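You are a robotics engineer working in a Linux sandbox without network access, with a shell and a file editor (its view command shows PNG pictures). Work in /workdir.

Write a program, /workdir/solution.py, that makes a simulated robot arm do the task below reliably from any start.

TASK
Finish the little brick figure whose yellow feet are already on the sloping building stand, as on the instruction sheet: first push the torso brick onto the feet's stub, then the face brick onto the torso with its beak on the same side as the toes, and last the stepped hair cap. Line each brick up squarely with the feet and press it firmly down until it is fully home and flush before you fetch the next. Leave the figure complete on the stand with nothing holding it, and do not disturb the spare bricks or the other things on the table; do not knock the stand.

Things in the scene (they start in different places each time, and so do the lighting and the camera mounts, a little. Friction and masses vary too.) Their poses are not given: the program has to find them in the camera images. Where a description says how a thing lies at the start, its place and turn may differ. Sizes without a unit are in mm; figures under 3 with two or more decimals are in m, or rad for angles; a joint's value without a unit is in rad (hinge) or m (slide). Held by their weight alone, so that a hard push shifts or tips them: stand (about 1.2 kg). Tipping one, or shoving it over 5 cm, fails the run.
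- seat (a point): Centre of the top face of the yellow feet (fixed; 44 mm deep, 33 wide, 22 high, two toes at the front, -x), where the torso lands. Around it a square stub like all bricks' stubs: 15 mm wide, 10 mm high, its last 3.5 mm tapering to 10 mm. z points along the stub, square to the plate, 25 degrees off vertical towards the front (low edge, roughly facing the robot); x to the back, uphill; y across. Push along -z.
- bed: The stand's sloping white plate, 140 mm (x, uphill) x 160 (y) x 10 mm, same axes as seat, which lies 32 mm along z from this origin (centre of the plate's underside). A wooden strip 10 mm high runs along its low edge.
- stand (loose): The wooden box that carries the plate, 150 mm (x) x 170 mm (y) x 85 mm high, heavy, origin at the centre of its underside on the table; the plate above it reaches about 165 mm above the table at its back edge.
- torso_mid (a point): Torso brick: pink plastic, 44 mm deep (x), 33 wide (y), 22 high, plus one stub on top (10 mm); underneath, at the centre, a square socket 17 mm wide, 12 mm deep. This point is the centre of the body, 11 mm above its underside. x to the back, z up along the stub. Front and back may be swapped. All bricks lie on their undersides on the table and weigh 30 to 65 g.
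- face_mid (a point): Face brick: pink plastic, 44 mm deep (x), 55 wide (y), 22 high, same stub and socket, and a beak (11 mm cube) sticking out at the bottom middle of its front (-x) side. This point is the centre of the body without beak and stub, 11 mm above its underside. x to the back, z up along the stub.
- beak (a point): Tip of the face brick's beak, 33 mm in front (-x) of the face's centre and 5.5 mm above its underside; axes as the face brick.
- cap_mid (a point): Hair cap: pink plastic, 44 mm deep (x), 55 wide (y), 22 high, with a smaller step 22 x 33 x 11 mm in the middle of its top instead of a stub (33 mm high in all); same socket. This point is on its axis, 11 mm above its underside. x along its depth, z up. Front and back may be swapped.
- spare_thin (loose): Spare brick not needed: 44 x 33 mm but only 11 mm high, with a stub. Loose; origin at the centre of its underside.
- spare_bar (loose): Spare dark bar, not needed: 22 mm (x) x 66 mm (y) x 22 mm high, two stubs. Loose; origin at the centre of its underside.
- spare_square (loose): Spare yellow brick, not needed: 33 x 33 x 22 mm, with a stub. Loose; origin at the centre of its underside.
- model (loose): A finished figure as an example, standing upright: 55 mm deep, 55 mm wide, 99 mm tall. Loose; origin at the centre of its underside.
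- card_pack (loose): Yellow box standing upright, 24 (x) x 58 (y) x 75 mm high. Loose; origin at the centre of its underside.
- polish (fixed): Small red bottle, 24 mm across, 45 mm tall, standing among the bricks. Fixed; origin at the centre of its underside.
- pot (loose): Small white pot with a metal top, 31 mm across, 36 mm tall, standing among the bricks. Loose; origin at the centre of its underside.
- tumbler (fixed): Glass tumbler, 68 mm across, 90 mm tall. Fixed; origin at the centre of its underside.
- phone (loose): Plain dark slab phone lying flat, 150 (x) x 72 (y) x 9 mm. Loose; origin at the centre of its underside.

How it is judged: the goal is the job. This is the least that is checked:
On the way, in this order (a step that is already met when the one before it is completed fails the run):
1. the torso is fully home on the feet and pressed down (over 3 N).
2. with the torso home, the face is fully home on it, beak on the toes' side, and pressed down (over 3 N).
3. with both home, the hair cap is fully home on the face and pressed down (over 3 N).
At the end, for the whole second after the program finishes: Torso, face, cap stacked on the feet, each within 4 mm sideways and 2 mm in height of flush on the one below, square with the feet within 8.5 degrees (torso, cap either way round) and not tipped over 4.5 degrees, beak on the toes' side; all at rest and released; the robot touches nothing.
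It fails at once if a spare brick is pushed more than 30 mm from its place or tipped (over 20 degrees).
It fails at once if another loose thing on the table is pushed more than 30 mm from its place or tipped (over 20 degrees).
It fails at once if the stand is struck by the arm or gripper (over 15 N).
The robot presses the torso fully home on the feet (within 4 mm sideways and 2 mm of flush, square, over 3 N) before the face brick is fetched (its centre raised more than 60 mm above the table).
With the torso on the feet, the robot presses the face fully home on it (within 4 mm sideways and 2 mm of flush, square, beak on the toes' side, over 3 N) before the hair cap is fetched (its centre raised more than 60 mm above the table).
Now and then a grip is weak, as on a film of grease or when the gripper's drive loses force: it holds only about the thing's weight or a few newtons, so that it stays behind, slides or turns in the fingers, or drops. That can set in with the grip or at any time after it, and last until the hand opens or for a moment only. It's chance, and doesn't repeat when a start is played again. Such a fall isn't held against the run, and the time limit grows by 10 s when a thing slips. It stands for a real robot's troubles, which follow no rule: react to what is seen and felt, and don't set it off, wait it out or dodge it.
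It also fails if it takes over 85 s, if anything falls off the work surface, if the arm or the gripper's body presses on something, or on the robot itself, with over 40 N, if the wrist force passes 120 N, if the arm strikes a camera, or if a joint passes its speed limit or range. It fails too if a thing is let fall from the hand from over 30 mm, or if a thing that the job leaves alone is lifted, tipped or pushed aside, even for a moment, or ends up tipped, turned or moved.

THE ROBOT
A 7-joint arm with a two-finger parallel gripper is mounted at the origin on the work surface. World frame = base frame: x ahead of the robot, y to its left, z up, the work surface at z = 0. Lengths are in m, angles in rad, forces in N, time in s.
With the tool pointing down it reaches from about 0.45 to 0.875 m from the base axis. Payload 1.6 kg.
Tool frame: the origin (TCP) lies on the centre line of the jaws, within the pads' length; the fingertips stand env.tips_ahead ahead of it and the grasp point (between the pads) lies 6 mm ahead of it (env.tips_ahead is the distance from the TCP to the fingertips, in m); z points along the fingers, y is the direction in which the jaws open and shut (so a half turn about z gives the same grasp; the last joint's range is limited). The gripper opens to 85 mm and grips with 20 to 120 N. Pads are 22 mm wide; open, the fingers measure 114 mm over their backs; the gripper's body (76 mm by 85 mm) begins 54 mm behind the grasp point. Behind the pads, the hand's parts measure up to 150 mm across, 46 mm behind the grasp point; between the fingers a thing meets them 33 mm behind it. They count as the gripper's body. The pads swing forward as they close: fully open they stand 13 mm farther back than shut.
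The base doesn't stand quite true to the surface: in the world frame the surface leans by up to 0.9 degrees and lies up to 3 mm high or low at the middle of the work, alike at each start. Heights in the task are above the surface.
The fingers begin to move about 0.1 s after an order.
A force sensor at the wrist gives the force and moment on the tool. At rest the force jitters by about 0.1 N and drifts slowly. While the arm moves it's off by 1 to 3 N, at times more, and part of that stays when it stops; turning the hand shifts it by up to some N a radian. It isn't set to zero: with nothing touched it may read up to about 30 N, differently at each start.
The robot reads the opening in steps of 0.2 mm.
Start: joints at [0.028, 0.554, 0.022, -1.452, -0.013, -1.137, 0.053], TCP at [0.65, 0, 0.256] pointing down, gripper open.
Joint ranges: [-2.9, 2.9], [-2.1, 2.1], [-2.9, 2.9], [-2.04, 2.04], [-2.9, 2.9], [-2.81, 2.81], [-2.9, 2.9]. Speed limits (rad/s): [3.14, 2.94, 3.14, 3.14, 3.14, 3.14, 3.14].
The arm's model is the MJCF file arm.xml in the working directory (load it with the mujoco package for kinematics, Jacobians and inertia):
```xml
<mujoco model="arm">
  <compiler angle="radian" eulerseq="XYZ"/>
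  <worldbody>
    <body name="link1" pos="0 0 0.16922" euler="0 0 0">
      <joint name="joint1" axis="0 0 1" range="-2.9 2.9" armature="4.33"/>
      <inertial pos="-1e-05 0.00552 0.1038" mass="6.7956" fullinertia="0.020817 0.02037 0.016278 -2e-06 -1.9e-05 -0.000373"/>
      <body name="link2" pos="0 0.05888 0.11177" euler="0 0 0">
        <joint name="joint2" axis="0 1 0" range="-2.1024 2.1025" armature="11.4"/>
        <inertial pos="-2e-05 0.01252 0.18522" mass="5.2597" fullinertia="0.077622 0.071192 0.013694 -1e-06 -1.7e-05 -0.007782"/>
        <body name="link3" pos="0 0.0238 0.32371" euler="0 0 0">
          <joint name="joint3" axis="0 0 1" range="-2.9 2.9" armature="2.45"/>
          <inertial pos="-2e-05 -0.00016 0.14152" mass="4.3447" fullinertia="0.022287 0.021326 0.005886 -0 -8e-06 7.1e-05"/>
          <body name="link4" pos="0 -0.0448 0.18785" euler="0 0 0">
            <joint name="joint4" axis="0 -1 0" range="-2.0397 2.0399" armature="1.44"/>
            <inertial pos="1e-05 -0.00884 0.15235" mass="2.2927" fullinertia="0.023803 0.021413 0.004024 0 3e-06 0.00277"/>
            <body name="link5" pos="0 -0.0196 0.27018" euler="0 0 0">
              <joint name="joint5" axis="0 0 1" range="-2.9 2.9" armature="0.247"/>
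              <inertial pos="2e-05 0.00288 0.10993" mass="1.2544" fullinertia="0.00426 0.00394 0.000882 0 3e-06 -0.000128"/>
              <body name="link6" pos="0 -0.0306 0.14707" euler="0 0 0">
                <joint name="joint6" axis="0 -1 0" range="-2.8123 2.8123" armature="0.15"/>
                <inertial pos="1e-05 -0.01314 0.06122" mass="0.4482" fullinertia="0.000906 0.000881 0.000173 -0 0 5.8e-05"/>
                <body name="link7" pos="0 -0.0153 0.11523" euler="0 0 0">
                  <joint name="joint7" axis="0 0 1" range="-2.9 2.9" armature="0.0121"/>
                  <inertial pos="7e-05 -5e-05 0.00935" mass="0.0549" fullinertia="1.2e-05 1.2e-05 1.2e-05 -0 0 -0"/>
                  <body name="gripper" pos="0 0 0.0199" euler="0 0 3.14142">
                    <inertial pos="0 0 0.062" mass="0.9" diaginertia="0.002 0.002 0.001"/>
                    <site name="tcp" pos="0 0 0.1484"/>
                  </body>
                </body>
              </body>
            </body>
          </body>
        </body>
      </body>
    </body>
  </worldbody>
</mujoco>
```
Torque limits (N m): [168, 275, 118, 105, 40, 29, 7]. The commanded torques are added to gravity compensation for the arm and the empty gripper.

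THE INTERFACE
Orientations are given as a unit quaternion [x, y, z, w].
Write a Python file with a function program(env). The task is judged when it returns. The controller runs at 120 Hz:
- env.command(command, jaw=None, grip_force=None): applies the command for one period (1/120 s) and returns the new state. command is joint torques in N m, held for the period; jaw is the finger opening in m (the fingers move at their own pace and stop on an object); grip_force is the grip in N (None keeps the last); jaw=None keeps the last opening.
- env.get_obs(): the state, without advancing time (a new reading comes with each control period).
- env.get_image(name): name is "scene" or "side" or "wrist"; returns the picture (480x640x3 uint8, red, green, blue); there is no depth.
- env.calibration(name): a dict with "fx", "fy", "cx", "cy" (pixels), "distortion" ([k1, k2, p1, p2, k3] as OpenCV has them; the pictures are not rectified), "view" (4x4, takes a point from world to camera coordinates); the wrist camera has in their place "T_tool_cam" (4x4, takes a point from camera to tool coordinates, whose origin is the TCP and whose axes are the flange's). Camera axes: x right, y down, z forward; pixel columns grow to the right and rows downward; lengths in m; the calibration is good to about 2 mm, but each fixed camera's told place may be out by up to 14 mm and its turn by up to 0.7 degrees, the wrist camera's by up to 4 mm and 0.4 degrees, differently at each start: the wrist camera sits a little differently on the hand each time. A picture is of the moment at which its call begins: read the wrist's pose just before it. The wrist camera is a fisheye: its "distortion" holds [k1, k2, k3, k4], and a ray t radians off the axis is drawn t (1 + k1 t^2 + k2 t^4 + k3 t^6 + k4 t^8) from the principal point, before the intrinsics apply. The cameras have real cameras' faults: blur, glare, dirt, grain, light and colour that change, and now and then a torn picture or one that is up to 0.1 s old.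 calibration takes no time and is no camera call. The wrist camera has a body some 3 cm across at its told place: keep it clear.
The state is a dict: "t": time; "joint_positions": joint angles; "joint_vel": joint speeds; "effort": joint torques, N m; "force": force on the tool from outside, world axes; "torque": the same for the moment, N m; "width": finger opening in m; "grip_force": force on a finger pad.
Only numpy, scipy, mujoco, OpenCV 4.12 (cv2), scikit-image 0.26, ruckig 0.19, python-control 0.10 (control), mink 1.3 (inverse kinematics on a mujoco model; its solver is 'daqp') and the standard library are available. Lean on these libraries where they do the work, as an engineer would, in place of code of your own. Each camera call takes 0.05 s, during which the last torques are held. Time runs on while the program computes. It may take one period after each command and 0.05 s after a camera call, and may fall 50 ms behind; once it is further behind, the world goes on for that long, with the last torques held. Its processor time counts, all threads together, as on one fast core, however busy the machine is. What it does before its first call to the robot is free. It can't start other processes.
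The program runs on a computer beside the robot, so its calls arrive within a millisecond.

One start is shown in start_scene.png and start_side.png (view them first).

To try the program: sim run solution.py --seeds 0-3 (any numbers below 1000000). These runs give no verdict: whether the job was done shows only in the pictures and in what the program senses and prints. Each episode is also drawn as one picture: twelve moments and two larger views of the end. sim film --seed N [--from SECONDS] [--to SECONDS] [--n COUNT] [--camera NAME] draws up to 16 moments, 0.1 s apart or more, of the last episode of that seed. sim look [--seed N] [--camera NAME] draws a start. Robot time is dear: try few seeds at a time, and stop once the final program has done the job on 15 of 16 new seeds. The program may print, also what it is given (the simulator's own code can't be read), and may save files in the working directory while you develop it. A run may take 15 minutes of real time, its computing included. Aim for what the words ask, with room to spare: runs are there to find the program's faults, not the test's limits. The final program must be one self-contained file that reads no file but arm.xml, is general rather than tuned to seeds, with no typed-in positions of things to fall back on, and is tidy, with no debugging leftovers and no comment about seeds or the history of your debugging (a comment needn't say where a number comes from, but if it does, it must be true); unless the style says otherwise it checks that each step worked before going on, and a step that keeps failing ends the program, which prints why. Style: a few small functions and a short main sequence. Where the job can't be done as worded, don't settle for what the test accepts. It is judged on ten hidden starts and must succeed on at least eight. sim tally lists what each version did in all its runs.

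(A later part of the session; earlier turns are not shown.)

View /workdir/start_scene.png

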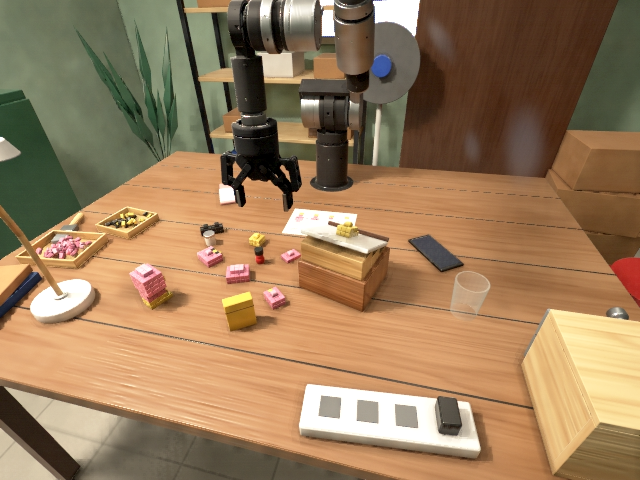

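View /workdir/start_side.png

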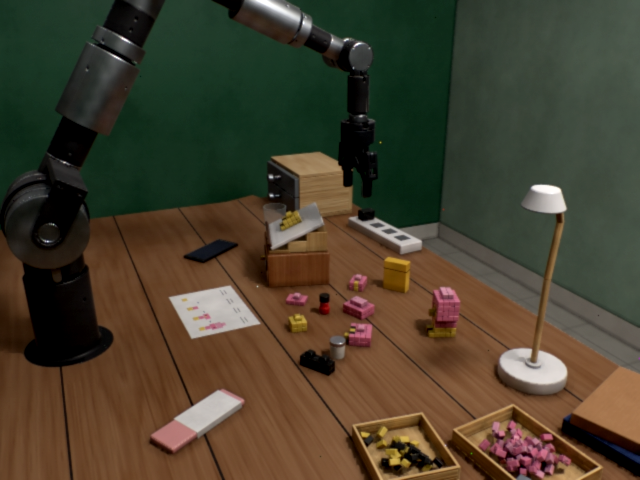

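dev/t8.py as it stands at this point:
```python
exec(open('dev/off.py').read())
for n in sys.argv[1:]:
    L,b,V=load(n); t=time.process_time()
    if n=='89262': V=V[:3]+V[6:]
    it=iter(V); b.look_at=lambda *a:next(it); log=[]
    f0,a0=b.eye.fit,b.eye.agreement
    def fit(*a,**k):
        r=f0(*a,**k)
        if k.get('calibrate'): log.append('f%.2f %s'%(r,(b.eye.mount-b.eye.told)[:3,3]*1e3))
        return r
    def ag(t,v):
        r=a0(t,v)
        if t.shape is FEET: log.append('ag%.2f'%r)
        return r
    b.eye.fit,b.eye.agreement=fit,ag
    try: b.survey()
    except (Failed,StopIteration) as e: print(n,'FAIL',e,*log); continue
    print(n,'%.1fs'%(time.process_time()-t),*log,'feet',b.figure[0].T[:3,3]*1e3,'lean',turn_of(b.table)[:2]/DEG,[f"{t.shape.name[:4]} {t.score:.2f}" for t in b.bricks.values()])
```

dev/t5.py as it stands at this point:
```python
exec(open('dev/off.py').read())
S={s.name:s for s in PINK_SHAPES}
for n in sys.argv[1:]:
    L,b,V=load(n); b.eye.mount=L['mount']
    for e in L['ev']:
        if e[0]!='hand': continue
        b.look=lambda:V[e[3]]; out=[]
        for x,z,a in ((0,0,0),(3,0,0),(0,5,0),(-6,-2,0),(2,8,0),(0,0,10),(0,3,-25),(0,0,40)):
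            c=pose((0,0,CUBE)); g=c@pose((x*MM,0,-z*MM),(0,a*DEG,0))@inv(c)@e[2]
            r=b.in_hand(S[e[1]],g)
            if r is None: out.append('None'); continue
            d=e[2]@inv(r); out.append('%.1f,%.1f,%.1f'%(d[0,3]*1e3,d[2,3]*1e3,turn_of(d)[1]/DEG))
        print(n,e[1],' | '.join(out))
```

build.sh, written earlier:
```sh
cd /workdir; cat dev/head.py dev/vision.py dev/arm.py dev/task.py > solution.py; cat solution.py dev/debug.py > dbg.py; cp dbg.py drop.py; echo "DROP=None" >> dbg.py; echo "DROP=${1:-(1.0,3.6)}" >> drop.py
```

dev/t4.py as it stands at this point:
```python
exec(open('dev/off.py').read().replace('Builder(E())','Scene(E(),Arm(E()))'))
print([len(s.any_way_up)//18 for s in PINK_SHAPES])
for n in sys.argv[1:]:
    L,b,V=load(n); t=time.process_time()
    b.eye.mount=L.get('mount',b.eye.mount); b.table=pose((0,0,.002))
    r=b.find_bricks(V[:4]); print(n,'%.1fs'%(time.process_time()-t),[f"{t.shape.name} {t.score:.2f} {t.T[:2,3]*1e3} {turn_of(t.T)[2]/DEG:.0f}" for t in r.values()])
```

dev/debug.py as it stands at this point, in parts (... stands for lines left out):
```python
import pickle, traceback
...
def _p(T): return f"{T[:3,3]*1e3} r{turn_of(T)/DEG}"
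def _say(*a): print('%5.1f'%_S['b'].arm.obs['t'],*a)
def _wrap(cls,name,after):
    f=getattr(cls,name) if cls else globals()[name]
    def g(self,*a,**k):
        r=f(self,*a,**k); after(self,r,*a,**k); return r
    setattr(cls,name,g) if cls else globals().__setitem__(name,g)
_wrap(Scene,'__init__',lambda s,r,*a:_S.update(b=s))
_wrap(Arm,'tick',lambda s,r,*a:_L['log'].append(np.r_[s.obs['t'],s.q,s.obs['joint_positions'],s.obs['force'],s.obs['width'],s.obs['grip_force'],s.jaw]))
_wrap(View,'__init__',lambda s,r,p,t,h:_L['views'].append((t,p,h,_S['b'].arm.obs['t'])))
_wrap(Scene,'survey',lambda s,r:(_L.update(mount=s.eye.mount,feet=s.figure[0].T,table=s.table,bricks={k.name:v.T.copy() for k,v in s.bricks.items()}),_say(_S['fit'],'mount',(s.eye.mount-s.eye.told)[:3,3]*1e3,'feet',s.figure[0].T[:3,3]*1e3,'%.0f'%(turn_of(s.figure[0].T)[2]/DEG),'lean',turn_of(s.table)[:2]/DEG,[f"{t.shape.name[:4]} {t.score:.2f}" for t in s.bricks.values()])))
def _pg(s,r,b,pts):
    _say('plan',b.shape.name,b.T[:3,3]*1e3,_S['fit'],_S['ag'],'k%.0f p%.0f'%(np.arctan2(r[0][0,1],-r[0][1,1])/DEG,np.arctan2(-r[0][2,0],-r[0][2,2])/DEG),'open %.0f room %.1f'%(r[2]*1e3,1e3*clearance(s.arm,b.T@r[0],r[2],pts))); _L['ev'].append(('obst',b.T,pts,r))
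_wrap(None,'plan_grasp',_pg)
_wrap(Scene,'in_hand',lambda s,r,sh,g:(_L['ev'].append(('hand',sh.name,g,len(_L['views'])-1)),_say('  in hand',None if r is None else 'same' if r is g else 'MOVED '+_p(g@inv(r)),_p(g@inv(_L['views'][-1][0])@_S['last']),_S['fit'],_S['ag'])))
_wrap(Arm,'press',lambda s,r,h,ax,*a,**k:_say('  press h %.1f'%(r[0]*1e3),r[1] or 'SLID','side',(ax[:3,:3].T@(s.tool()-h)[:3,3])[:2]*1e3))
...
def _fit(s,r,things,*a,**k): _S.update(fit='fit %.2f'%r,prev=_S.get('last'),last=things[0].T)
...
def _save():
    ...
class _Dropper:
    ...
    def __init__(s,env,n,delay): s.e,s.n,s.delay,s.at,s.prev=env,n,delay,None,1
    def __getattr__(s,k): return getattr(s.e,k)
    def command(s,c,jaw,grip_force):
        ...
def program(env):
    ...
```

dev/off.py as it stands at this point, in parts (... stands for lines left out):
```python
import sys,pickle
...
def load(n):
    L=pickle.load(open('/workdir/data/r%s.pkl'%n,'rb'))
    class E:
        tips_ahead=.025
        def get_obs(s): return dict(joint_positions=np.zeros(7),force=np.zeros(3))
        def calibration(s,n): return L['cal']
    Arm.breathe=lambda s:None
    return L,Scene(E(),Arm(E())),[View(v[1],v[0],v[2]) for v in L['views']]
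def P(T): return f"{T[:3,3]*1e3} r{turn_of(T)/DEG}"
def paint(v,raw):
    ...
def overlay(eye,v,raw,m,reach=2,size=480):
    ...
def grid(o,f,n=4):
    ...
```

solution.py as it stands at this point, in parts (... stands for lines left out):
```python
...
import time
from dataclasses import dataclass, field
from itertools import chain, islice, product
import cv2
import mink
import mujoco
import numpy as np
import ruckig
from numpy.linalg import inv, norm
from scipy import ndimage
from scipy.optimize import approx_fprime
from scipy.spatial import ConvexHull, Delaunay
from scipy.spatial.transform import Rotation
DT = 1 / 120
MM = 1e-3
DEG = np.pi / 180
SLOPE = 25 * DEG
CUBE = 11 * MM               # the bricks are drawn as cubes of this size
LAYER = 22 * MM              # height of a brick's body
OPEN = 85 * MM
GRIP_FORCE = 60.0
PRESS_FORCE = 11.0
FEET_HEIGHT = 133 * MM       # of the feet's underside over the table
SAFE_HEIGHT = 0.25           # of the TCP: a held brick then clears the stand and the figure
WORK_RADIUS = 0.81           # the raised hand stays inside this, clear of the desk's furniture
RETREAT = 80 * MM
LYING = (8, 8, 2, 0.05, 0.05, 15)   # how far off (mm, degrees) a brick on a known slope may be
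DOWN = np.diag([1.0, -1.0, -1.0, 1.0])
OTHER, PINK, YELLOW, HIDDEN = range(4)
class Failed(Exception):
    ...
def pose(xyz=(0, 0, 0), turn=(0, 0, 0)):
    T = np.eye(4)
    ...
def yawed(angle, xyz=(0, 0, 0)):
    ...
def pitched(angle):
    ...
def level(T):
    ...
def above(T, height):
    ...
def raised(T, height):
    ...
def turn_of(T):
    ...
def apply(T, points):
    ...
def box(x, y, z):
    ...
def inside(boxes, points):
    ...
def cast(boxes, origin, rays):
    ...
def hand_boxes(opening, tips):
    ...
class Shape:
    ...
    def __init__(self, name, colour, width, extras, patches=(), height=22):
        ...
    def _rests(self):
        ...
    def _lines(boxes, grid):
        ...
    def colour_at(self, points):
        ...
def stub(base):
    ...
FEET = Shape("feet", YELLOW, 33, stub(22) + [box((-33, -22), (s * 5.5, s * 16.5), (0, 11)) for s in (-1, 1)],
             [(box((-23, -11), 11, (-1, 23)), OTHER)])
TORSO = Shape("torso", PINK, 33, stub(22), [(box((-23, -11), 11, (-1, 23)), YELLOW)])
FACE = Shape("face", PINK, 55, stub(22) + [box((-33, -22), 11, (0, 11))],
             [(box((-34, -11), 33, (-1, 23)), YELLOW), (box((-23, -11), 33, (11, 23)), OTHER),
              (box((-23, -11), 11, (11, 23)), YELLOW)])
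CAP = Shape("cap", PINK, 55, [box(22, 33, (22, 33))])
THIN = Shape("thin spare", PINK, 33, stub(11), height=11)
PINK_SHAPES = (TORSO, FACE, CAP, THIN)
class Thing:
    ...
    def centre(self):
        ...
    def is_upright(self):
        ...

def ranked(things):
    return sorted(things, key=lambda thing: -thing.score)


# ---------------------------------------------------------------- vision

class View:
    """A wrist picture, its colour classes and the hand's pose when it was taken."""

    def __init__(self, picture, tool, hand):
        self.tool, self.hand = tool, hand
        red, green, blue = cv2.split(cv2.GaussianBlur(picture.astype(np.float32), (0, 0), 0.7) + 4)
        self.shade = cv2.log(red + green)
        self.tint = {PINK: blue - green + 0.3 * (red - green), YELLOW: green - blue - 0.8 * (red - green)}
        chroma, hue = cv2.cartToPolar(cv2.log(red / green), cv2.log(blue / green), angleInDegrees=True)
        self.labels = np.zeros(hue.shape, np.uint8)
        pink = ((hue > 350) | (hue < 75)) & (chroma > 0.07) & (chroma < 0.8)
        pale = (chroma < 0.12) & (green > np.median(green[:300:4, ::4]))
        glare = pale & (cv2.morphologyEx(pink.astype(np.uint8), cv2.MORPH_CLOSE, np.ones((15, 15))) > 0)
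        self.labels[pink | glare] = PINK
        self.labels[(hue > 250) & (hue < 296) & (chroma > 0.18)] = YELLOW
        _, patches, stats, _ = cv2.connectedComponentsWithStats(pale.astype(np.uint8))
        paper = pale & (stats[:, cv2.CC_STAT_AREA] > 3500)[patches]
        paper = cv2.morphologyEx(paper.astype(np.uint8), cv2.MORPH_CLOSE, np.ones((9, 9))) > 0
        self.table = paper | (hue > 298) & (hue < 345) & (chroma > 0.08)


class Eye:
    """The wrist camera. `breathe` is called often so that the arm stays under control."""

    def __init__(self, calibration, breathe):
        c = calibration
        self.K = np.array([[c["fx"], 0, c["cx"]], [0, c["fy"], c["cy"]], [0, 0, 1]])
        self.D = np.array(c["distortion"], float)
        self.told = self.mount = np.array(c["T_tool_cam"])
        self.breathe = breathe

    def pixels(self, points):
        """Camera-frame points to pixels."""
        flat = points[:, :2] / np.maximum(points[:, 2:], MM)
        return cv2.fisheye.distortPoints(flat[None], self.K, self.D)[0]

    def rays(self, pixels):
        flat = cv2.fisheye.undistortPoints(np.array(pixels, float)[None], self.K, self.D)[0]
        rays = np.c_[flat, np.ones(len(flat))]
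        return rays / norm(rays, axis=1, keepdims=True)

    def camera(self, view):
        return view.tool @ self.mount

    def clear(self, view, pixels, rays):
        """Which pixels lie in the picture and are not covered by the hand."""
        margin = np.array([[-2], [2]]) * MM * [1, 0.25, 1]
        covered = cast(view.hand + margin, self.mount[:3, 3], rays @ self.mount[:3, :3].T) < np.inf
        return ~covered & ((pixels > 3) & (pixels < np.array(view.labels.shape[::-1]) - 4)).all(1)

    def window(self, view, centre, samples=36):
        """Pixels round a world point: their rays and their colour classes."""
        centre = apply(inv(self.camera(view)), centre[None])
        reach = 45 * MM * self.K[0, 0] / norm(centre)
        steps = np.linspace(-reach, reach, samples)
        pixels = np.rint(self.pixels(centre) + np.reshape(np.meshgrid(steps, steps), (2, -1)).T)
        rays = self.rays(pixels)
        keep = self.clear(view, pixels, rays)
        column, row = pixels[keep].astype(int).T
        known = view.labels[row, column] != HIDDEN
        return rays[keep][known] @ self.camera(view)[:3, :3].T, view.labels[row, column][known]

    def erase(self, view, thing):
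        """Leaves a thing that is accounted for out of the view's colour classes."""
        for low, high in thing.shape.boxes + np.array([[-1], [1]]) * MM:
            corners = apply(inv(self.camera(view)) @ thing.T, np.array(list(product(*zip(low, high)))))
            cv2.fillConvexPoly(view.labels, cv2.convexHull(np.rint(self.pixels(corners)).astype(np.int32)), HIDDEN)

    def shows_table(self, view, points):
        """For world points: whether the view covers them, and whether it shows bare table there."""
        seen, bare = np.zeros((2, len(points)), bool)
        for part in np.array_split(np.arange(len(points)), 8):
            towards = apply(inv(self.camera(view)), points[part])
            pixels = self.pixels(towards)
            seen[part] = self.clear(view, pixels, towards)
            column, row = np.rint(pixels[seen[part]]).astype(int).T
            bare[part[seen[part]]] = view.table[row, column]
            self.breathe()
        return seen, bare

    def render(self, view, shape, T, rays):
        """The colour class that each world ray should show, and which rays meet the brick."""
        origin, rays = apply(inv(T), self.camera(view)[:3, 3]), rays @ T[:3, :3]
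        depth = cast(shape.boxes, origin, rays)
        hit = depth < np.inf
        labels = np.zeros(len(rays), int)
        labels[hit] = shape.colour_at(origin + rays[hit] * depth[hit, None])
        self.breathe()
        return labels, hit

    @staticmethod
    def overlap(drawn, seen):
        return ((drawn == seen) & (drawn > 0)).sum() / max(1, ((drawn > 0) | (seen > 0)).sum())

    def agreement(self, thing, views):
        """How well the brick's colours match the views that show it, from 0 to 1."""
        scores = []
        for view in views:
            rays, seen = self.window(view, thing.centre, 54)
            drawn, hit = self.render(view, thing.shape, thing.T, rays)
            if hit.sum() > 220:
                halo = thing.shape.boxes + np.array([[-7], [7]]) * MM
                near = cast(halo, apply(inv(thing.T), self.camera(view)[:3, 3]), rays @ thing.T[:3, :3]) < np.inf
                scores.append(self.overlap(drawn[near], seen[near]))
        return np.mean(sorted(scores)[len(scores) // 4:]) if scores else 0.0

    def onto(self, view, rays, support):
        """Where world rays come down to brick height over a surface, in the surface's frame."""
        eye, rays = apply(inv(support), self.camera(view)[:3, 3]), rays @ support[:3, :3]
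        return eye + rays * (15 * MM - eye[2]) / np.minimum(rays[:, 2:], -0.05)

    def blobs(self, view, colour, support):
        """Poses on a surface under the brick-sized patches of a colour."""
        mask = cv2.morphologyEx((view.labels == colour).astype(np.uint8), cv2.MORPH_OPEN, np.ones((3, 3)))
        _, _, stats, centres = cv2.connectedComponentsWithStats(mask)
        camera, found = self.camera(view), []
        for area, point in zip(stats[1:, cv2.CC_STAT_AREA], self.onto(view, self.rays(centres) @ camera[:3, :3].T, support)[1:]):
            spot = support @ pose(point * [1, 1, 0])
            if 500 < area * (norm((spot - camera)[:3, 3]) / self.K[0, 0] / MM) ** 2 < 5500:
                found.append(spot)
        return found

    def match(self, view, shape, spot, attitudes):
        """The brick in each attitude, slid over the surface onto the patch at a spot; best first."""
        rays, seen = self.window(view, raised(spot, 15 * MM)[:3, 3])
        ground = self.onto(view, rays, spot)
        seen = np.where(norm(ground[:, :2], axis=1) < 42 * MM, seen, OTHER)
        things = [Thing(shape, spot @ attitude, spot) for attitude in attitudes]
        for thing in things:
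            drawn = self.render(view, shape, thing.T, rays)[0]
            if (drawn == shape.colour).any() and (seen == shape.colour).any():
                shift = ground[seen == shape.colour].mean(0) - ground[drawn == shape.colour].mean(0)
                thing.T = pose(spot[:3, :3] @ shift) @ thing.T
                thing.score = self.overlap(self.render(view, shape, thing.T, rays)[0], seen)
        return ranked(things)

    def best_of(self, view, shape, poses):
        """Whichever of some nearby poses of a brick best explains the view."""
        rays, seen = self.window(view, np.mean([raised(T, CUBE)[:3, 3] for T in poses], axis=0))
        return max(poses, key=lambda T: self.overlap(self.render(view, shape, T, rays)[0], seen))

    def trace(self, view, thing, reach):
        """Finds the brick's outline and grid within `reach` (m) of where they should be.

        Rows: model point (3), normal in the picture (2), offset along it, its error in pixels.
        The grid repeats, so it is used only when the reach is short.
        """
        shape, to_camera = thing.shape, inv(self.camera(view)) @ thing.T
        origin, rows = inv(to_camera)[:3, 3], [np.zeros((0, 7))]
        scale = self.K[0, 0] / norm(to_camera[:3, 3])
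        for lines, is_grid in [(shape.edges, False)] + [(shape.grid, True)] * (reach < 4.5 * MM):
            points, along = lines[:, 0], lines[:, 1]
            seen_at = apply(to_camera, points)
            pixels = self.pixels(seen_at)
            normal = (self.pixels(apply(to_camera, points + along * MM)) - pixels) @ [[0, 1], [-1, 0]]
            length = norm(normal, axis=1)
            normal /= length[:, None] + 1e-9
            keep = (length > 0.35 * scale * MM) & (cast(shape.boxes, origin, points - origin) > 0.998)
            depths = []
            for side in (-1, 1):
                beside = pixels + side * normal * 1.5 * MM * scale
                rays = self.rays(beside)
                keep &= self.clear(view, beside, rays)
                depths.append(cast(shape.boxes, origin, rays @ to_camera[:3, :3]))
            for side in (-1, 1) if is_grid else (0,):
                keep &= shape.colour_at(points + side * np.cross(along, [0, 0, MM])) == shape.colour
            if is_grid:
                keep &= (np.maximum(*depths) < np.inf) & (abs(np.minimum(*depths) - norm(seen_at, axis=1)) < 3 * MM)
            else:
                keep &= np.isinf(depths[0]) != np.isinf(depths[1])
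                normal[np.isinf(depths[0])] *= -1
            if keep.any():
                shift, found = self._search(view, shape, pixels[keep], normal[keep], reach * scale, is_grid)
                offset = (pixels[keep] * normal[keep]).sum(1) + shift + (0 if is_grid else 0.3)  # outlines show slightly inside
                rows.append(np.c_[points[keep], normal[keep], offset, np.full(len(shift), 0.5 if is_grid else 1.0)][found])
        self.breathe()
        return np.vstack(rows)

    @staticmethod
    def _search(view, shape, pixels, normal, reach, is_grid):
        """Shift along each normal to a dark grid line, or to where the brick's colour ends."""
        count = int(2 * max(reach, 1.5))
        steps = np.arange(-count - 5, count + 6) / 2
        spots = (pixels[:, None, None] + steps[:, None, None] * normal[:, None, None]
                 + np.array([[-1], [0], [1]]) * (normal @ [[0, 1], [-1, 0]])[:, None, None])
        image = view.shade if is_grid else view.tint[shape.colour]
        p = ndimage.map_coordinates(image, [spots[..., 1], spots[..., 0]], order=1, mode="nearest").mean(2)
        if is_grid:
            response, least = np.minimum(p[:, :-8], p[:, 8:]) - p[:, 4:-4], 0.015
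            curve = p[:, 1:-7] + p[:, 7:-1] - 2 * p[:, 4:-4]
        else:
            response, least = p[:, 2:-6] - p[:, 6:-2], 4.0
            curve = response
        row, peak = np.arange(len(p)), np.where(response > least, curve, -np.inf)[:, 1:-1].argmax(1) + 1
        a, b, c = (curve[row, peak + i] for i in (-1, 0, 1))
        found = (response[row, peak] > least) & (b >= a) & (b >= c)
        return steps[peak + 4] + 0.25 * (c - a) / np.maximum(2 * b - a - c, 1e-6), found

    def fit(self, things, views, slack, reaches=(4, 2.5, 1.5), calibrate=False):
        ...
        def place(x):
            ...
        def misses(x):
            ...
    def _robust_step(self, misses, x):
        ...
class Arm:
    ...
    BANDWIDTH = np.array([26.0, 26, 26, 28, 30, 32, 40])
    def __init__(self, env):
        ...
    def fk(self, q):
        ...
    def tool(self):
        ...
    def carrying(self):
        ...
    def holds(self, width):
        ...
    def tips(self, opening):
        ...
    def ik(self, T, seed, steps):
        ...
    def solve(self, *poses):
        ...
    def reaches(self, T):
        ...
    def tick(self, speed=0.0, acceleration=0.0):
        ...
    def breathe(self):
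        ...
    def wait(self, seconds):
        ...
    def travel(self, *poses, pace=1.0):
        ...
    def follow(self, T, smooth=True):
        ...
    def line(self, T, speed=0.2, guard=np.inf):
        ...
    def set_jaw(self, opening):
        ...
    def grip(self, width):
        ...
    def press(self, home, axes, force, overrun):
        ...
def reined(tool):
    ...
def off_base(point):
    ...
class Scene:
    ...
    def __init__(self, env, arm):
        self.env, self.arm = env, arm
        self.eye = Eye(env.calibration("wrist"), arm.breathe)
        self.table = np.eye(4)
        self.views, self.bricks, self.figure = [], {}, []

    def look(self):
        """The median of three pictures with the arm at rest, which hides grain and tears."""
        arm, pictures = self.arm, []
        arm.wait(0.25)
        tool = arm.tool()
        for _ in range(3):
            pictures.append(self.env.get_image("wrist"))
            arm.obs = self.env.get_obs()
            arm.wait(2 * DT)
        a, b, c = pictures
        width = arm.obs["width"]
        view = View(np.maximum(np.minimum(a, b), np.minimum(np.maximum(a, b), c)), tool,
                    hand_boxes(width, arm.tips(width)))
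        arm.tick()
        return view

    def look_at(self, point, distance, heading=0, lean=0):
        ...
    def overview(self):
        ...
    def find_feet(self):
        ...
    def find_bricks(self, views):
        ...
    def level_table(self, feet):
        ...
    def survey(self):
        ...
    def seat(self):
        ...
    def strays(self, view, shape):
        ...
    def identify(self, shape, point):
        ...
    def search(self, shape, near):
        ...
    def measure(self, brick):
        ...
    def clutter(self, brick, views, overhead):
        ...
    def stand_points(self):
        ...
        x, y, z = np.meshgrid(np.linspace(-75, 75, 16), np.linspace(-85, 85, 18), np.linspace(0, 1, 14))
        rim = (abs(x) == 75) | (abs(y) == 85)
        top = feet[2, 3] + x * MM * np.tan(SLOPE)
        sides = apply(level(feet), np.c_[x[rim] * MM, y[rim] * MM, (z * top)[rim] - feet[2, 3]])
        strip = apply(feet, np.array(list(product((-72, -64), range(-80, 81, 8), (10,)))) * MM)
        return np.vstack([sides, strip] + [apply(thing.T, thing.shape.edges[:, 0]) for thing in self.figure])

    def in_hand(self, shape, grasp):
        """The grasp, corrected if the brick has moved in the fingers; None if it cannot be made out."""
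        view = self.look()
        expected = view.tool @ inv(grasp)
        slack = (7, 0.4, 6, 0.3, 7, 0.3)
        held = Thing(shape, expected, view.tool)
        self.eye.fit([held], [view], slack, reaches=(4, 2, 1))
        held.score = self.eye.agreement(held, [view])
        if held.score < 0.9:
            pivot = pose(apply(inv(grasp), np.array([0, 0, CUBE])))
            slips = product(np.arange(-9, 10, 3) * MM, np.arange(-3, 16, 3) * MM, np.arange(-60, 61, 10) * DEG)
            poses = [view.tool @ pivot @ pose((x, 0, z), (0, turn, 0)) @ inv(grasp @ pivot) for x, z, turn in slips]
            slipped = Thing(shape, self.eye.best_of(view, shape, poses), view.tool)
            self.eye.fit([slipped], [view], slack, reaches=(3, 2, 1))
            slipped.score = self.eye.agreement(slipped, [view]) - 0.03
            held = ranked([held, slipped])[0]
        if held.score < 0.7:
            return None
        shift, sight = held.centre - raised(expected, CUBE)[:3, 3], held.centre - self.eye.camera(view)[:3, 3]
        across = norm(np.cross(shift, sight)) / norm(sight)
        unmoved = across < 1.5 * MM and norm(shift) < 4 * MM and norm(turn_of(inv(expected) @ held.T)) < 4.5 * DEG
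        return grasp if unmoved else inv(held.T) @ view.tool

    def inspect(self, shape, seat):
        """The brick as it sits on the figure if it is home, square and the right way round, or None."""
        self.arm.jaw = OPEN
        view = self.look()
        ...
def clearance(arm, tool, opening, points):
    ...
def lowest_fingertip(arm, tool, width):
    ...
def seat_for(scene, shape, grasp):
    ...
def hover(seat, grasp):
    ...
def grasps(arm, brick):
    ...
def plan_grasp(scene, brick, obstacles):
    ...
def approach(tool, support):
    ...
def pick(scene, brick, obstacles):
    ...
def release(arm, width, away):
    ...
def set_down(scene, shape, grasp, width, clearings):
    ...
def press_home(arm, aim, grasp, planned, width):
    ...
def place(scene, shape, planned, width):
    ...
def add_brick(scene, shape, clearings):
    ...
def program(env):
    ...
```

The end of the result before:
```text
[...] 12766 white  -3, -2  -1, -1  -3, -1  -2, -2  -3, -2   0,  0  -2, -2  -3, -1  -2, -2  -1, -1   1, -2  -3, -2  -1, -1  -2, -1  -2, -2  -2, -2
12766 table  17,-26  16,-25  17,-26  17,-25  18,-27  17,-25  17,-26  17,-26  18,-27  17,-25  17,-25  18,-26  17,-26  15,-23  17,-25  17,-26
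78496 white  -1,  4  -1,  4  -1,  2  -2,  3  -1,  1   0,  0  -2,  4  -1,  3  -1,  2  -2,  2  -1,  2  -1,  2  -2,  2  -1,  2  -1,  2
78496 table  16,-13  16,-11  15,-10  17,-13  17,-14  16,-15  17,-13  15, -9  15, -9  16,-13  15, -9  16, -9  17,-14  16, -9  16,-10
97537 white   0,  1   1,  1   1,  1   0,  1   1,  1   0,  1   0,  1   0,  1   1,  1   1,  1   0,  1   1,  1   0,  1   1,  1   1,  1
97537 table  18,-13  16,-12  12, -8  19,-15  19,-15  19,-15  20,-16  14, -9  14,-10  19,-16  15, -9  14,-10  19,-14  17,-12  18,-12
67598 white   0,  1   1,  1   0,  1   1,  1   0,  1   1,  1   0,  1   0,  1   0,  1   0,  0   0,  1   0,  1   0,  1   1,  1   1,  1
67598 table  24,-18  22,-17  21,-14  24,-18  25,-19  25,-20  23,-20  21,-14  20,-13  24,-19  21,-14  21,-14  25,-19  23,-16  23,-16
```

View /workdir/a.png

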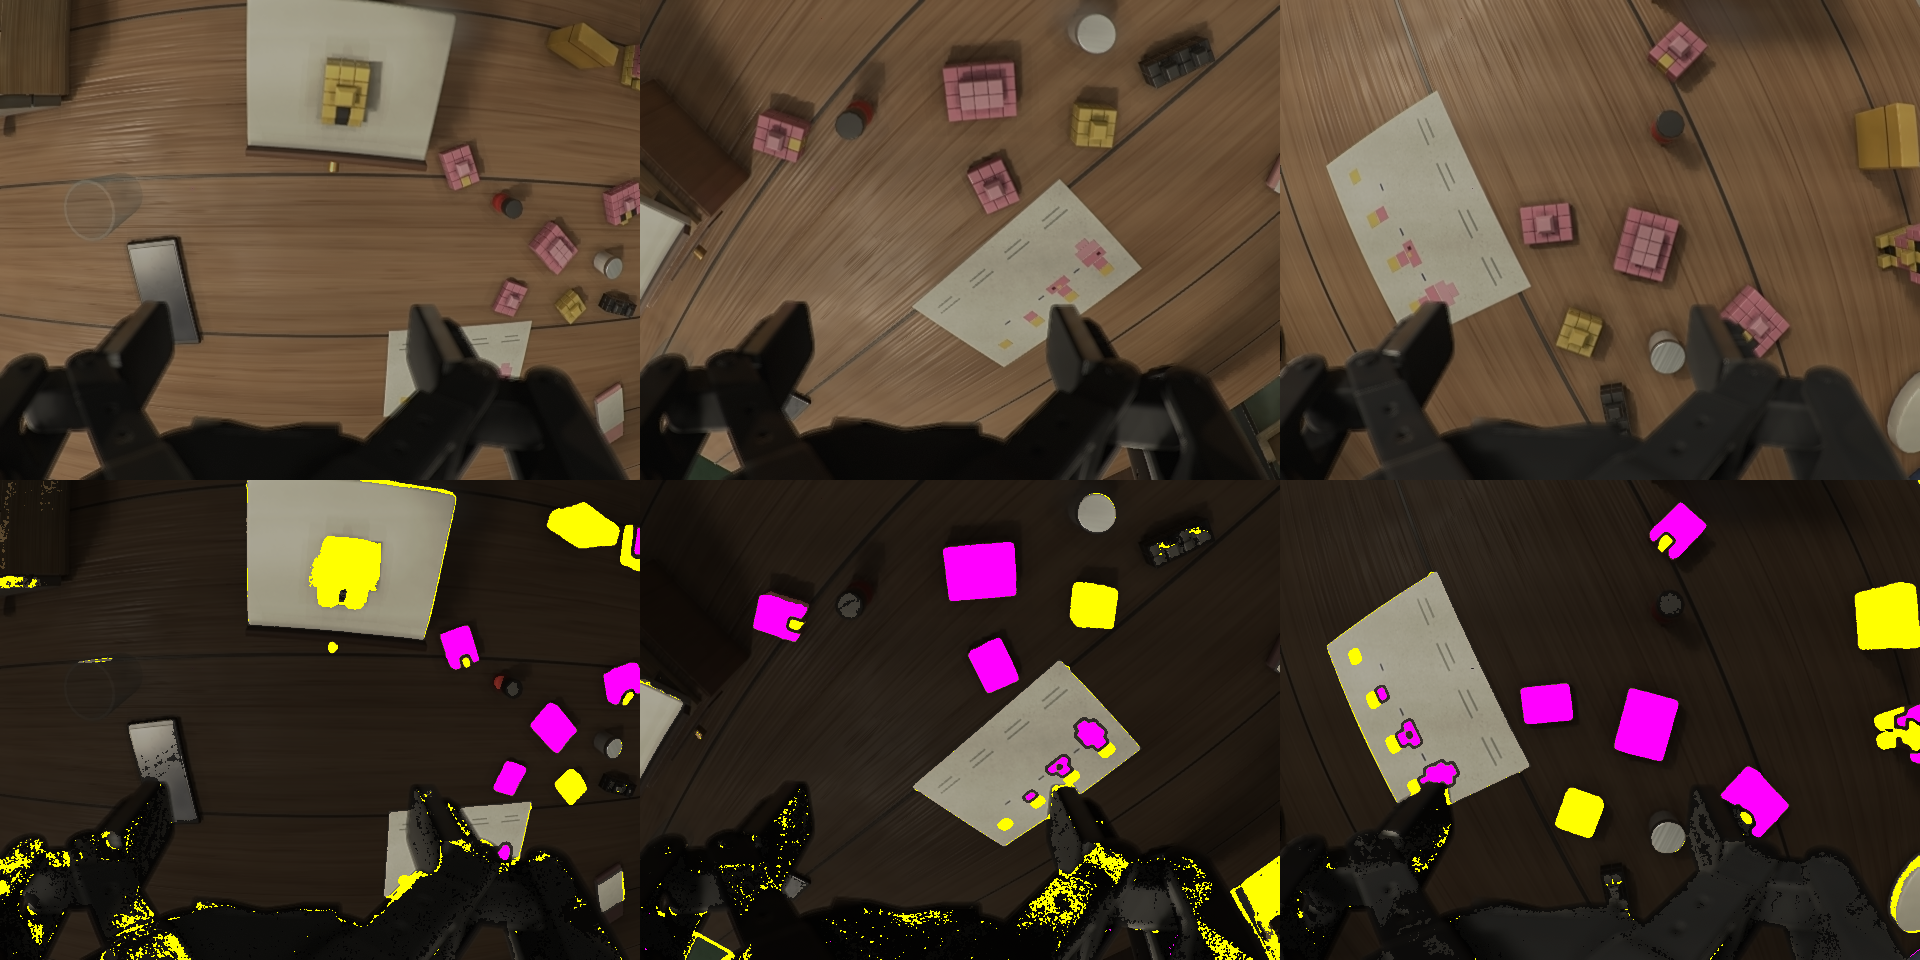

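```bash
cd /workdir; cat > dev/t11.py <<'E'
exec(open('dev/off.py').read())
res={'hand':[],'insp':[]}; bias={PINK:[],YELLOW:[],'hand':[]}; ags=[]
for n in sys.argv[1:]:
    L,b,V=load(n); it=iter(V if n!='97222' else V[:3]+V[6:]); 
    if n=='97222': it=iter(V[3:])
    b.look_at=lambda *a:next(it); b.survey(); e=b.eye
    line=[]
    for t in b.figure+list(b.bricks.values()):
        for v in b.views+V[1:3]*(n!='97222'):
            r=e.trace(v,t,2*MM); r=r[r[:,6]==1]
            if len(r): bias[t.shape.colour]+=list(r[:,5]-(e.pixels(apply(inv(e.camera(v))@t.T,r[:,:3]))*r[:,3:5]).sum(1))
    for ev in L['ev']:
        if ev[0]=='obst': last=ev
        if ev[0]=='hand' and ev[1] in [k.name for k in b.bricks] and norm((last[1]-b.bricks[S[ev[1]]].T)[:3,3])<.006:
            i=ev[3]; br=b.bricks[S[ev[1]]]; T0=br.T.copy()
            e.fit([br],[V[i-1]],(5,5,.3,.05,.05,8),reaches=(8,4,2)); d=(inv(T0)@br.T)[:2,3]*1e3; a1=e.agreement(br,[V[i-1]])
            g=inv(br.T)@last[1]@ev[2]; b.look=lambda:V[i]; r=b.in_hand(br.shape,g); a2=e.agreement(Thing(br.shape,V[i].tool@inv(g),V[i].tool),[V[i]])
            line.append(f"{ev[1]} d{d} {a1:.2f} {a2:.2f} {'same' if r is g else P(g@inv(r))}")
    print(n,(e.mount-e.told)[:3,3]*1e3,'%.1f'%(b.figure[0].T[2,3]*1e3),*line,sep=' | ')
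for k in (PINK,YELLOW): x=np.array(bias[k]); print(k,len(x),'%.2f mad %.2f out %.2f'%(np.median(x),np.median(abs(x-np.median(x))),np.mean(abs(x)>1.2)))
E
R="97222 13333 12766 99869 9157 87528 89262 4096 67598 78496"; python dev/t11.py $R
python - <<'E'
exec(open('/workdir/dev/ed.py').read())
sub('vision','''    def __init__(self, picture, tool, hand):''','''    def __init__(self, picture, tool, hand, white):''')
sub('vision','''        self.tint = {PINK: blue - green + 0.3 * (red - green), YELLOW: green - blue - 0.8 * (red - green)}
        chroma, hue = cv2.cartToPolar(cv2.log(red / green), cv2.log(blue / green), angleInDegrees=True)
''','''        redness, blueness = cv2.log(red / green) - white[0], cv2.log(blue / green) - white[1]
        self.tint = {PINK: blueness + 0.3 * redness, YELLOW: -blueness - 0.8 * redness}
        chroma, hue = cv2.cartToPolar(redness, blueness, angleInDegrees=True)
''')
sub('vision','(chroma > 0.18)','(chroma > 0.22)')
sub('vision','p[:, 6:-2], 4.0','p[:, 6:-2], 0.035')
sub('vision','''class View:''','''def colour_cast(picture):
    """Redness and blueness of the whitest things in a picture."""
    pixels = picture[:300:3, ::3].reshape(-1, 3) + 4.0
    whitest = pixels[pixels[:, 2] >= np.percentile(pixels[:, 2], 96)]
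    return np.clip(np.median(np.log(whitest[:, ::2] / whitest[:, 1:2]), axis=0), -0.16, 0.16).tolist()


class View:''')
sub('task','''        width = arm.obs["width"]
        view = View(np.maximum(np.minimum(a, b), np.minimum(np.maximum(a, b), c)), tool,
                    hand_boxes(width, arm.tips(width)))
''','''        picture, width = np.maximum(np.minimum(a, b), np.minimum(np.maximum(a, b), c)), arm.obs["width"]
        self.white = self.white or colour_cast(picture)
        view = View(picture, tool, hand_boxes(width, arm.tips(width)), self.white)
''')
sub('task','self.table = np.eye(4)','self.table, self.white = np.eye(4), None')
sub('debug','lambda s,r,p,t,h:','lambda s,r,p,t,h,w:')
sub('off','View(v[1],v[0],v[2])',"View(v[1],v[0],v[2],colour_cast(L['views'][0][1]))")
E
sh dev/build.sh; python dev/t11.py $R
```

```text
97222 | [-1.2 -0.6  3.7] | 135.5 | torso d[ 0.3 -0. ] 0.89 0.81 same | torso d[3.5 0.9] 0.86 0.90 same | face d[0.  0.1] 0.87 0.92 same | cap d[-0.  -0.1] 0.93 0.93 same
13333 | [ 2.7 -1.7  3.1] | 136.2 | torso d[-2.4  0.2] 0.88 0.93 same | face d[-3.  0.] 0.83 0.89 [ 2.6  0.  -0.9] r[0.  0.5 0.1]
12766 | [ 4.1 -1.7 -0.1] | 134.0 | face d[-2.9  0.1] 0.88 0.86 [ 1.6  0.2 -1.9] r[-0.   1.3 -0. ] | cap d[0.  0.2] 0.93 0.90 same
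99869 | [ 2.7 -0.3  3.1] | 134.1 | torso d[-2.9  0.2] 0.79 0.84 [ 1.8  0.2 -2.7] r[0.  1.3 0. ] | face d[0.1 0.1] 0.90 0.96 same | cap d[0.1 0.1] 0.94 0.96 same
9157 | [2.1 0.9 0.8] | 135.8 | torso d[-2.7  0. ] 0.85 0.86 [ 1.   0.  -1.4] r[0. 2. 0.] | face d[-2.2  0. ] 0.87 0.88 [ 1.2 -0.1 -0.7] r[0.1 1.8 0. ] | cap d[-0.1 -0.1] 0.92 0.95 same
87528 | [ 3.4  0.9 -0.4] | 134.1 | torso d[0.  0.2] 0.86 0.93 same | cap d[0.  0.2] 0.92 0.98 same
89262 | [-0.8 -1.1  2.6] | 136.6 | torso d[0.1 0.2] 0.87 0.98 same | face d[0.4 0.2] 0.87 0.93 same | cap d[-0.1 -0.1] 0.94 0.96 same
4096 | [ 1.1 -2.5  2.3] | 136.5 | torso d[-0.1 -0.2] 0.94 0.96 same | face d[-0.   0.1] 0.90 0.94 same | cap d[0.1 0. ] 0.93 0.96 same
67598 | [ 2.4 -2.4  1.8] | 135.9 | torso d[-0.  0.] 0.89 0.95 same | face d[0.1 0.1] 0.86 0.94 same | cap d[0.  0.1] 0.91 0.95 same
78496 | [-0.7  2.2  2.5] | 136.5 | torso d[0.1 0. ] 0.88 0.94 same | face d[0.1 0.1] 0.84 0.90 same | cap d[0.1 0.2] 0.89 0.94 same
1 5456 0.05 mad 0.35 out 0.04
2 1318 -0.37 mad 0.44 out 0.17
97222 | [-1.3 -0.5  3.8] | 135.8 | torso d[0.3 0. ] 0.86 0.90 [-2.1  0.6 -5.4] r[-0.   4.4  0.2] | torso d[3.6 0.8] 0.88 0.97 same | face d[-0. -0.] 0.87 0.93 same | cap d[-0.  -0.1] 0.96 0.96 same
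13333 | [ 2.6 -1.7  3.1] | 136.2 | torso d[-0.2  0.2] 0.88 0.91 [-0.4  2.7 -5.9] r[-4. -0.  0.] | face d[-0.3  0.1] 0.81 0.94 same
12766 | [ 4.  -2.2  0.9] | 132.8 | face d[-0.2 -0.1] 0.88 0.94 same | cap d[-0.1  0.2] 0.93 0.92 same
99869 | [ 2.7 -0.6  3.3] | 133.6 | torso d[-0.5  0.1] 0.87 0.92 same | face d[0.2 0.2] 0.90 0.97 same | cap d[-0.   0.2] 0.94 0.98 same
9157 | [1.9 0.8 0.6] | 135.7 | torso d[-0.   0.1] 0.88 0.97 same | face d[0.2 0.1] 0.86 0.96 same | cap d[-0.  -0.1] 0.93 0.95 same
87528 | [ 3.5  0.8 -0.1] | 133.7 | torso d[0.  0.2] 0.87 0.93 same | cap d[0.2 0.1] 0.92 0.97 same
89262 | [-0.8 -1.2  2.6] | 136.1 | torso d[ 0.1 -0. ] 0.87 0.95 same | face d[0. 0.] 0.86 0.93 same | cap d[-0.1 -0.1] 0.94 0.96 same
4096 | [ 1.1 -2.4  2.3] | 136.8 | torso d[ 0.1 -0.2] 0.92 0.95 same | face d[-0. -0.] 0.90 0.92 same | cap d[0.2 0. ] 0.94 0.96 same
67598 | [ 2.3 -2.7  2. ] | 135.2 | torso d[-0.  0.] 0.88 0.96 same | face d[ 0.1 -0.1] 0.88 0.94 same | cap d[-0.1  0.1] 0.93 0.95 same
78496 | [-0.7  2.1  2.7] | 136.1 | torso d[0.  0.1] 0.91 0.94 same | face d[0.  0.1] 0.85 0.90 same | cap d[0.1 0.1] 0.91 0.99 same
1 5540 0.60 mad 0.55 out 0.23
2 1369 -0.52 mad 0.53 out 0.20
```

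```bash
cd /workdir; python - <<'E'
exec(open('/workdir/dev/ed.py').read())
sub('vision','''        self.tint = {PINK: blueness + 0.3 * redness, YELLOW: -blueness - 0.8 * redness}
''','''        # A tint ignores shading, so creases do not show in it; an excess places an edge more exactly.
        self.tint = {PINK: blueness + 0.3 * redness, YELLOW: -blueness - 0.8 * redness}
        self.excess = {colour: tint * green / 110 for colour, tint in self.tint.items()}
''')
sub('vision','''        for lines, is_grid in [(shape.edges, False)] + [(shape.grid, True)] * (reach < 4.5 * MM):''','''        fine = reach < 4.5 * MM
        outline = (view.excess if fine else view.tint)[shape.colour]
        for lines, image, is_grid in [(shape.edges, outline, False)] + [(shape.grid, view.shade, True)] * fine:''')
sub('vision','self._search(view, shape, pixels','self._search(image, pixels')
sub('vision','def _search(view, shape, pixels','def _search(image, pixels')
sub('vision','''        image = view.shade if is_grid else view.tint[shape.colour]
''','')
sub('task','norm(shift) < 4 * MM and norm(turn_of(inv(expected) @ held.T)) < 4.5 * DEG','norm(shift) < 7 * MM and norm(turn_of(inv(expected) @ held.T)) < 5.5 * DEG')
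E
sh dev/build.sh; python dev/t11.py 97222 13333 12766 99869 9157 87528 89262 4096 67598 78496;  python dev/t8.py 97222 55390 29772 2390 97537 56542
```

```text
97222 | [-1.2 -0.6  3.8] | 135.5 | torso d[ 0.3 -0. ] 0.86 0.92 [ 1.4  0.3 -1.1] r[-0.   0.9  0.1] | torso d[3.6 0.9] 0.87 0.98 same | face d[0.1 0.1] 0.89 0.94 same | cap d[-0.1 -0.1] 0.96 0.96 same
13333 | [ 2.9 -1.7  3. ] | 136.1 | torso d[0.  0.1] 0.88 0.91 [-0.3  6.6 -9. ] r[ 0.4 -0.   0. ] | face d[-0.1  0.1] 0.80 0.95 same
12766 | [ 4.3 -2.1  0.7] | 132.8 | face d[0. 0.] 0.87 0.95 same | cap d[0.1 0.3] 0.92 0.91 same
99869 | [ 3.1 -0.5  3.5] | 133.4 | torso d[-0.1  0.3] 0.86 0.92 same | face d[0.2 0.1] 0.90 0.95 same | cap d[0.2 0.2] 0.94 0.98 same
9157 | [2.3 0.9 0.9] | 135.3 | torso d[ 0.1 -0. ] 0.89 0.99 same | face d[0.3 0.1] 0.86 0.95 same | cap d[-0.1 -0.1] 0.92 0.95 same
87528 | [ 3.7  0.8 -0.2] | 133.4 | torso d[0.2 0.2] 0.87 0.89 same | cap d[0.1 0.2] 0.92 0.98 same
89262 | [-0.5 -1.2  2.7] | 135.9 | torso d[0.1 0.1] 0.87 0.95 same | face d[0.1 0.1] 0.86 0.93 same | cap d[-0.1 -0.1] 0.94 0.96 same
4096 | [ 1.3 -2.5  2.5] | 136.1 | torso d[-0.  -0.1] 0.93 0.96 same | face d[-0.  0.] 0.90 0.95 same | cap d[0.  0.1] 0.94 0.96 same
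67598 | [ 2.5 -2.5  1.8] | 135.6 | torso d[0. 0.] 0.88 0.97 same | face d[0.1 0. ] 0.88 0.93 same | cap d[0.  0.1] 0.92 0.95 same
78496 | [-0.5  2.2  2.7] | 135.9 | torso d[0.1 0. ] 0.91 0.96 same | face d[0.1 0.1] 0.85 0.90 same | cap d[0.1 0.2] 0.90 0.97 same
1 5508 0.23 mad 0.33 out 0.05
2 1309 -0.63 mad 0.46 out 0.25
97222 2.1s f0.96 [-0.  0.  0.] ag0.88 f0.93 [-1.4 -0.2  4. ] f0.95 [-1.6 -0.2  3.7] feet [692.8 171.4 136.1] lean [ 0.1 -0.5] ['cap 0.91', 'thin 0.90', 'face 0.89', 'tors 0.87']
55390 2.3s f0.84 [ 0.6  1.2 -0.5] ag0.91 f0.91 [0.3 0.5 1.7] f0.94 [0.4 0.5 1.7] feet [527.1 159.3 133.2] lean [ 0.1 -0.4] ['cap 0.93', 'thin 0.92', 'tors 0.87', 'face 0.80']
29772 1.9s f0.87 [ 3.8 -2.7 -1.6] ag0.93 f0.94 [ 3.9 -1.9  1. ] f0.95 [ 4.  -1.9  0.9] feet [532.4 258.4 131.5] lean [-0.2 -0.7] ['cap 0.93', 'thin 0.90', 'tors 0.87', 'face 0.86']
2390 2.5s f0.89 [ 1.4 -0.4 -0.5] ag0.92 f0.92 [1.4 0.5 2.7] f0.92 [1.4 0.5 2.5] feet [511.8 222.6 132.8] lean [-0.  -0.5] ['cap 0.93', 'thin 0.89', 'tors 0.87', 'face 0.83']
97537 2.4s f0.82 [ 1.5 -3.2  1.4] ag0.80 f0.94 [ 1.6 -2.7  2.6] f0.94 [ 1.5 -2.7  2.6] feet [643.9 257.  133.8] lean [ 0.  -0.5] ['cap 0.91', 'thin 0.89', 'face 0.88', 'tors 0.85']
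56542 2.5s f0.91 [ 1.3 -1.6 -1. ] ag0.93 f0.95 [ 0.5 -1.1 -1.5] f0.96 [ 0.4 -1.1 -1.6] feet [678.9 211.1 132.5] lean [-0.  -0.6] ['thin 0.91', 'cap 0.90', 'face 0.86', 'tors 0.78']
```

```bash
cd /workdir; python - <<'E'
exec(open('/workdir/dev/ed.py').read())
sub('vision','''{colour: tint * green / 110 for colour, tint in self.tint.items()}''','''{PINK: (blue - green + 0.3 * (red - green)) / 110, YELLOW: (green - blue - 0.8 * (red - green)) / 110}''')
method('task','in_hand','''    def in_hand(self, shape, grasp):
        """The grasp, corrected if the brick has moved in the fingers; None if it cannot be made out."""
        view = self.look()
        expected, held = (Thing(shape, view.tool @ inv(grasp), view.tool) for _ in range(2))
        slack = (2.5, 0.4, 6, 0.3, 7, 0.3)
        self.eye.fit([held], [view], slack, reaches=(6, 3, 1.5))
        expected.score, held.score = (self.eye.agreement(thing, [view]) for thing in (expected, held))
        if max(expected.score, held.score) < 0.9:
            pivot = pose(apply(inv(grasp), np.array([0, 0, CUBE])))
            slips = product(np.arange(-6, 7, 3) * MM, np.arange(-6, 16, 3) * MM, np.arange(-60, 61, 10) * DEG)
            poses = [view.tool @ pivot @ pose((x, 0, z), (0, turn, 0)) @ inv(grasp @ pivot) for x, z, turn in slips]
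            slipped = Thing(shape, self.eye.best_of(view, shape, poses), view.tool)
            self.eye.fit([slipped], [view], slack, reaches=(3, 2, 1))
            slipped.score = self.eye.agreement(slipped, [view]) - 0.03
            held = ranked([held, slipped])[0]
        if max(expected.score, held.score) < 0.7:
            return None
        sight = held.centre - self.eye.camera(view)[:3, 3]
        shift = norm(np.cross(held.centre - expected.centre, sight)) / norm(sight)
        moved = shift > 1.3 * MM or norm(turn_of(inv(expected.T) @ held.T)) > 5 * DEG
        return inv(held.T) @ view.tool if moved and held.score > expected.score + 0.015 else grasp
''')
E
sh dev/build.sh; python dev/t11.py 97222 13333 12766 99869 9157 87528 89262 4096 67598 78496; python dev/t5.py 97222 13333 89262 78496
```

```text
97222 | [-1.4 -0.5  3.6] | 135.9 | torso d[ 0.3 -0. ] 0.86 0.93 same | torso d[3.6 0.9] 0.87 0.97 same | face d[-0.   0.1] 0.87 0.95 same | cap d[-0.  -0.1] 0.96 0.97 same
13333 | [ 2.7 -1.7  3. ] | 136.4 | torso d[-0.   0.1] 0.88 0.88 same | face d[-0.2  0.1] 0.81 0.94 same
12766 | [ 4.1 -1.8  0.2] | 133.6 | face d[0.1 0. ] 0.87 0.97 same | cap d[0.  0.2] 0.92 0.92 same
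99869 | [ 2.7 -0.3  3.2] | 134.1 | torso d[-0.1  0.2] 0.86 0.93 same | face d[0.1 0.1] 0.90 0.95 same | cap d[0.1 0.1] 0.94 0.98 same
9157 | [2.1 0.9 0.8] | 135.8 | torso d[0. 0.] 0.89 0.97 same | face d[0.2 0. ] 0.86 0.95 same | cap d[-0.1 -0.1] 0.92 0.95 same
87528 | [ 3.4  0.9 -0.4] | 134.0 | torso d[0.1 0.2] 0.87 0.94 same | cap d[0.1 0.2] 0.91 0.99 same
89262 | [-0.8 -1.1  2.7] | 136.5 | torso d[0.1 0.2] 0.87 0.96 same | face d[0.3 0.2] 0.87 0.93 same | cap d[-0.1 -0.1] 0.94 0.95 same
4096 | [ 1.1 -2.5  2.4] | 136.4 | torso d[-0.1 -0.2] 0.93 0.97 same | face d[-0.  0.] 0.90 0.94 same | cap d[0.1 0.1] 0.94 0.96 same
67598 | [ 2.4 -2.4  1.8] | 135.9 | torso d[0. 0.] 0.88 0.97 same | face d[0.1 0.1] 0.88 0.94 same | cap d[0.  0.1] 0.92 0.95 same
78496 | [-0.7  2.2  2.6] | 136.4 | torso d[0.1 0. ] 0.91 0.95 same | face d[0.1 0.1] 0.85 0.91 same | cap d[0.1 0.2] 0.89 0.95 same
1 5468 0.06 mad 0.35 out 0.04
2 1324 -0.37 mad 0.44 out 0.17
97222 torso 0.0,0.0,0.0 | -1.5,-4.3,3.0 | -0.9,-4.1,2.2 | 2.8,0.8,-0.3 | -1.0,-3.2,4.1 | 1.9,0.2,-10.0 | -3.4,3.7,25.0 | -1.0,-2.8,4.7
97222 torso -0.0,-0.0,0.0 | -3.0,-0.0,0.0 | 0.4,-0.2,0.0 | 6.0,-2.0,0.0 | -2.0,-1.4,-0.0 | 1.9,0.2,-10.0 | -3.4,3.8,24.6 | 7.0,11.0,-37.5
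97222 face 0.0,0.0,0.0 | -0.6,-1.4,1.8 | -0.0,-0.4,0.7 | -0.3,-0.8,1.4 | -0.4,-0.0,0.7 | 1.9,0.2,-10.0 | -0.2,-1.0,1.1 | -0.3,-0.8,1.6
97222 cap 0.0,-0.0,-0.0 | -0.2,-0.4,0.3 | -0.2,-0.6,1.4 | 1.2,-1.2,-2.4 | -0.2,0.1,0.7 | 1.9,0.2,-10.0 | 0.6,-0.6,-2.8 | 7.1,2.6,-40.0
13333 torso 0.0,0.0,0.0 | -3.0,0.0,0.0 | 0.1,-0.2,0.0 | 6.0,-2.0,0.0 | -2.0,-0.3,-0.0 | 1.9,0.2,-10.0 | -3.4,3.7,25.0 | 7.1,2.6,-40.0
13333 face 2.5,-1.0,0.6 | 2.4,-1.3,0.7 | 2.5,-0.9,0.8 | 2.7,-0.8,0.6 | 2.7,-0.9,0.4 | 2.8,-1.0,-1.3 | 2.4,-1.0,1.0 | 2.5,-0.9,0.9
13333 cap 0.0,-0.0,-0.0 | -3.0,-0.0,-0.0 | 0.0,5.0,-0.0 | 6.0,-2.0,-0.0 | -2.0,-0.8,0.0 | 1.9,0.2,-10.0 | -3.4,3.7,25.0 | 7.1,2.6,-40.0
89262 torso 0.0,0.0,0.0 | -1.6,-2.4,1.7 | -1.1,-1.4,1.7 | -1.2,-1.6,1.7 | -1.1,-0.7,0.1 | -0.1,-0.9,-4.4 | -3.4,3.7,25.0 | -1.2,-1.7,1.6
89262 face 0.0,0.0,0.0 | -1.2,-1.5,1.6 | -0.8,-0.6,1.9 | -0.6,-0.5,1.7 | -1.0,-0.9,2.1 | 1.9,0.2,-10.0 | -3.4,3.7,25.0 | -0.7,-0.7,1.7
89262 cap 0.0,-0.0,-0.0 | 0.5,-0.4,-0.3 | 0.7,-0.6,-0.3 | 1.1,-0.9,-0.5 | 0.7,-0.6,-0.5 | 1.9,0.2,-10.0 | -3.1,-0.4,16.3 | 7.1,2.6,-40.0
78496 torso 0.0,0.0,0.0 | -1.0,-2.0,1.1 | -0.7,-1.5,1.0 | 1.8,0.9,-1.8 | -0.9,0.3,1.5 | 1.9,0.2,-10.0 | -3.4,3.7,25.0 | -0.8,-1.8,1.0
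78496 face 0.0,0.0,0.0 | -0.7,-1.4,1.6 | -0.5,-1.0,1.6 | -0.4,-0.7,1.7 | -0.7,-0.7,2.2 | 1.9,0.2,-10.0 | -0.6,-1.0,1.8 | 0.7,0.1,-5.7
78496 cap 0.0,0.0,0.0 | -0.5,-0.8,1.6 | -0.4,-0.6,1.6 | -0.2,-0.6,1.4 | -0.5,-0.5,1.1 | 1.9,0.2,-10.0 | -3.4,3.7,25.0 | 7.2,2.2,-30.8
```

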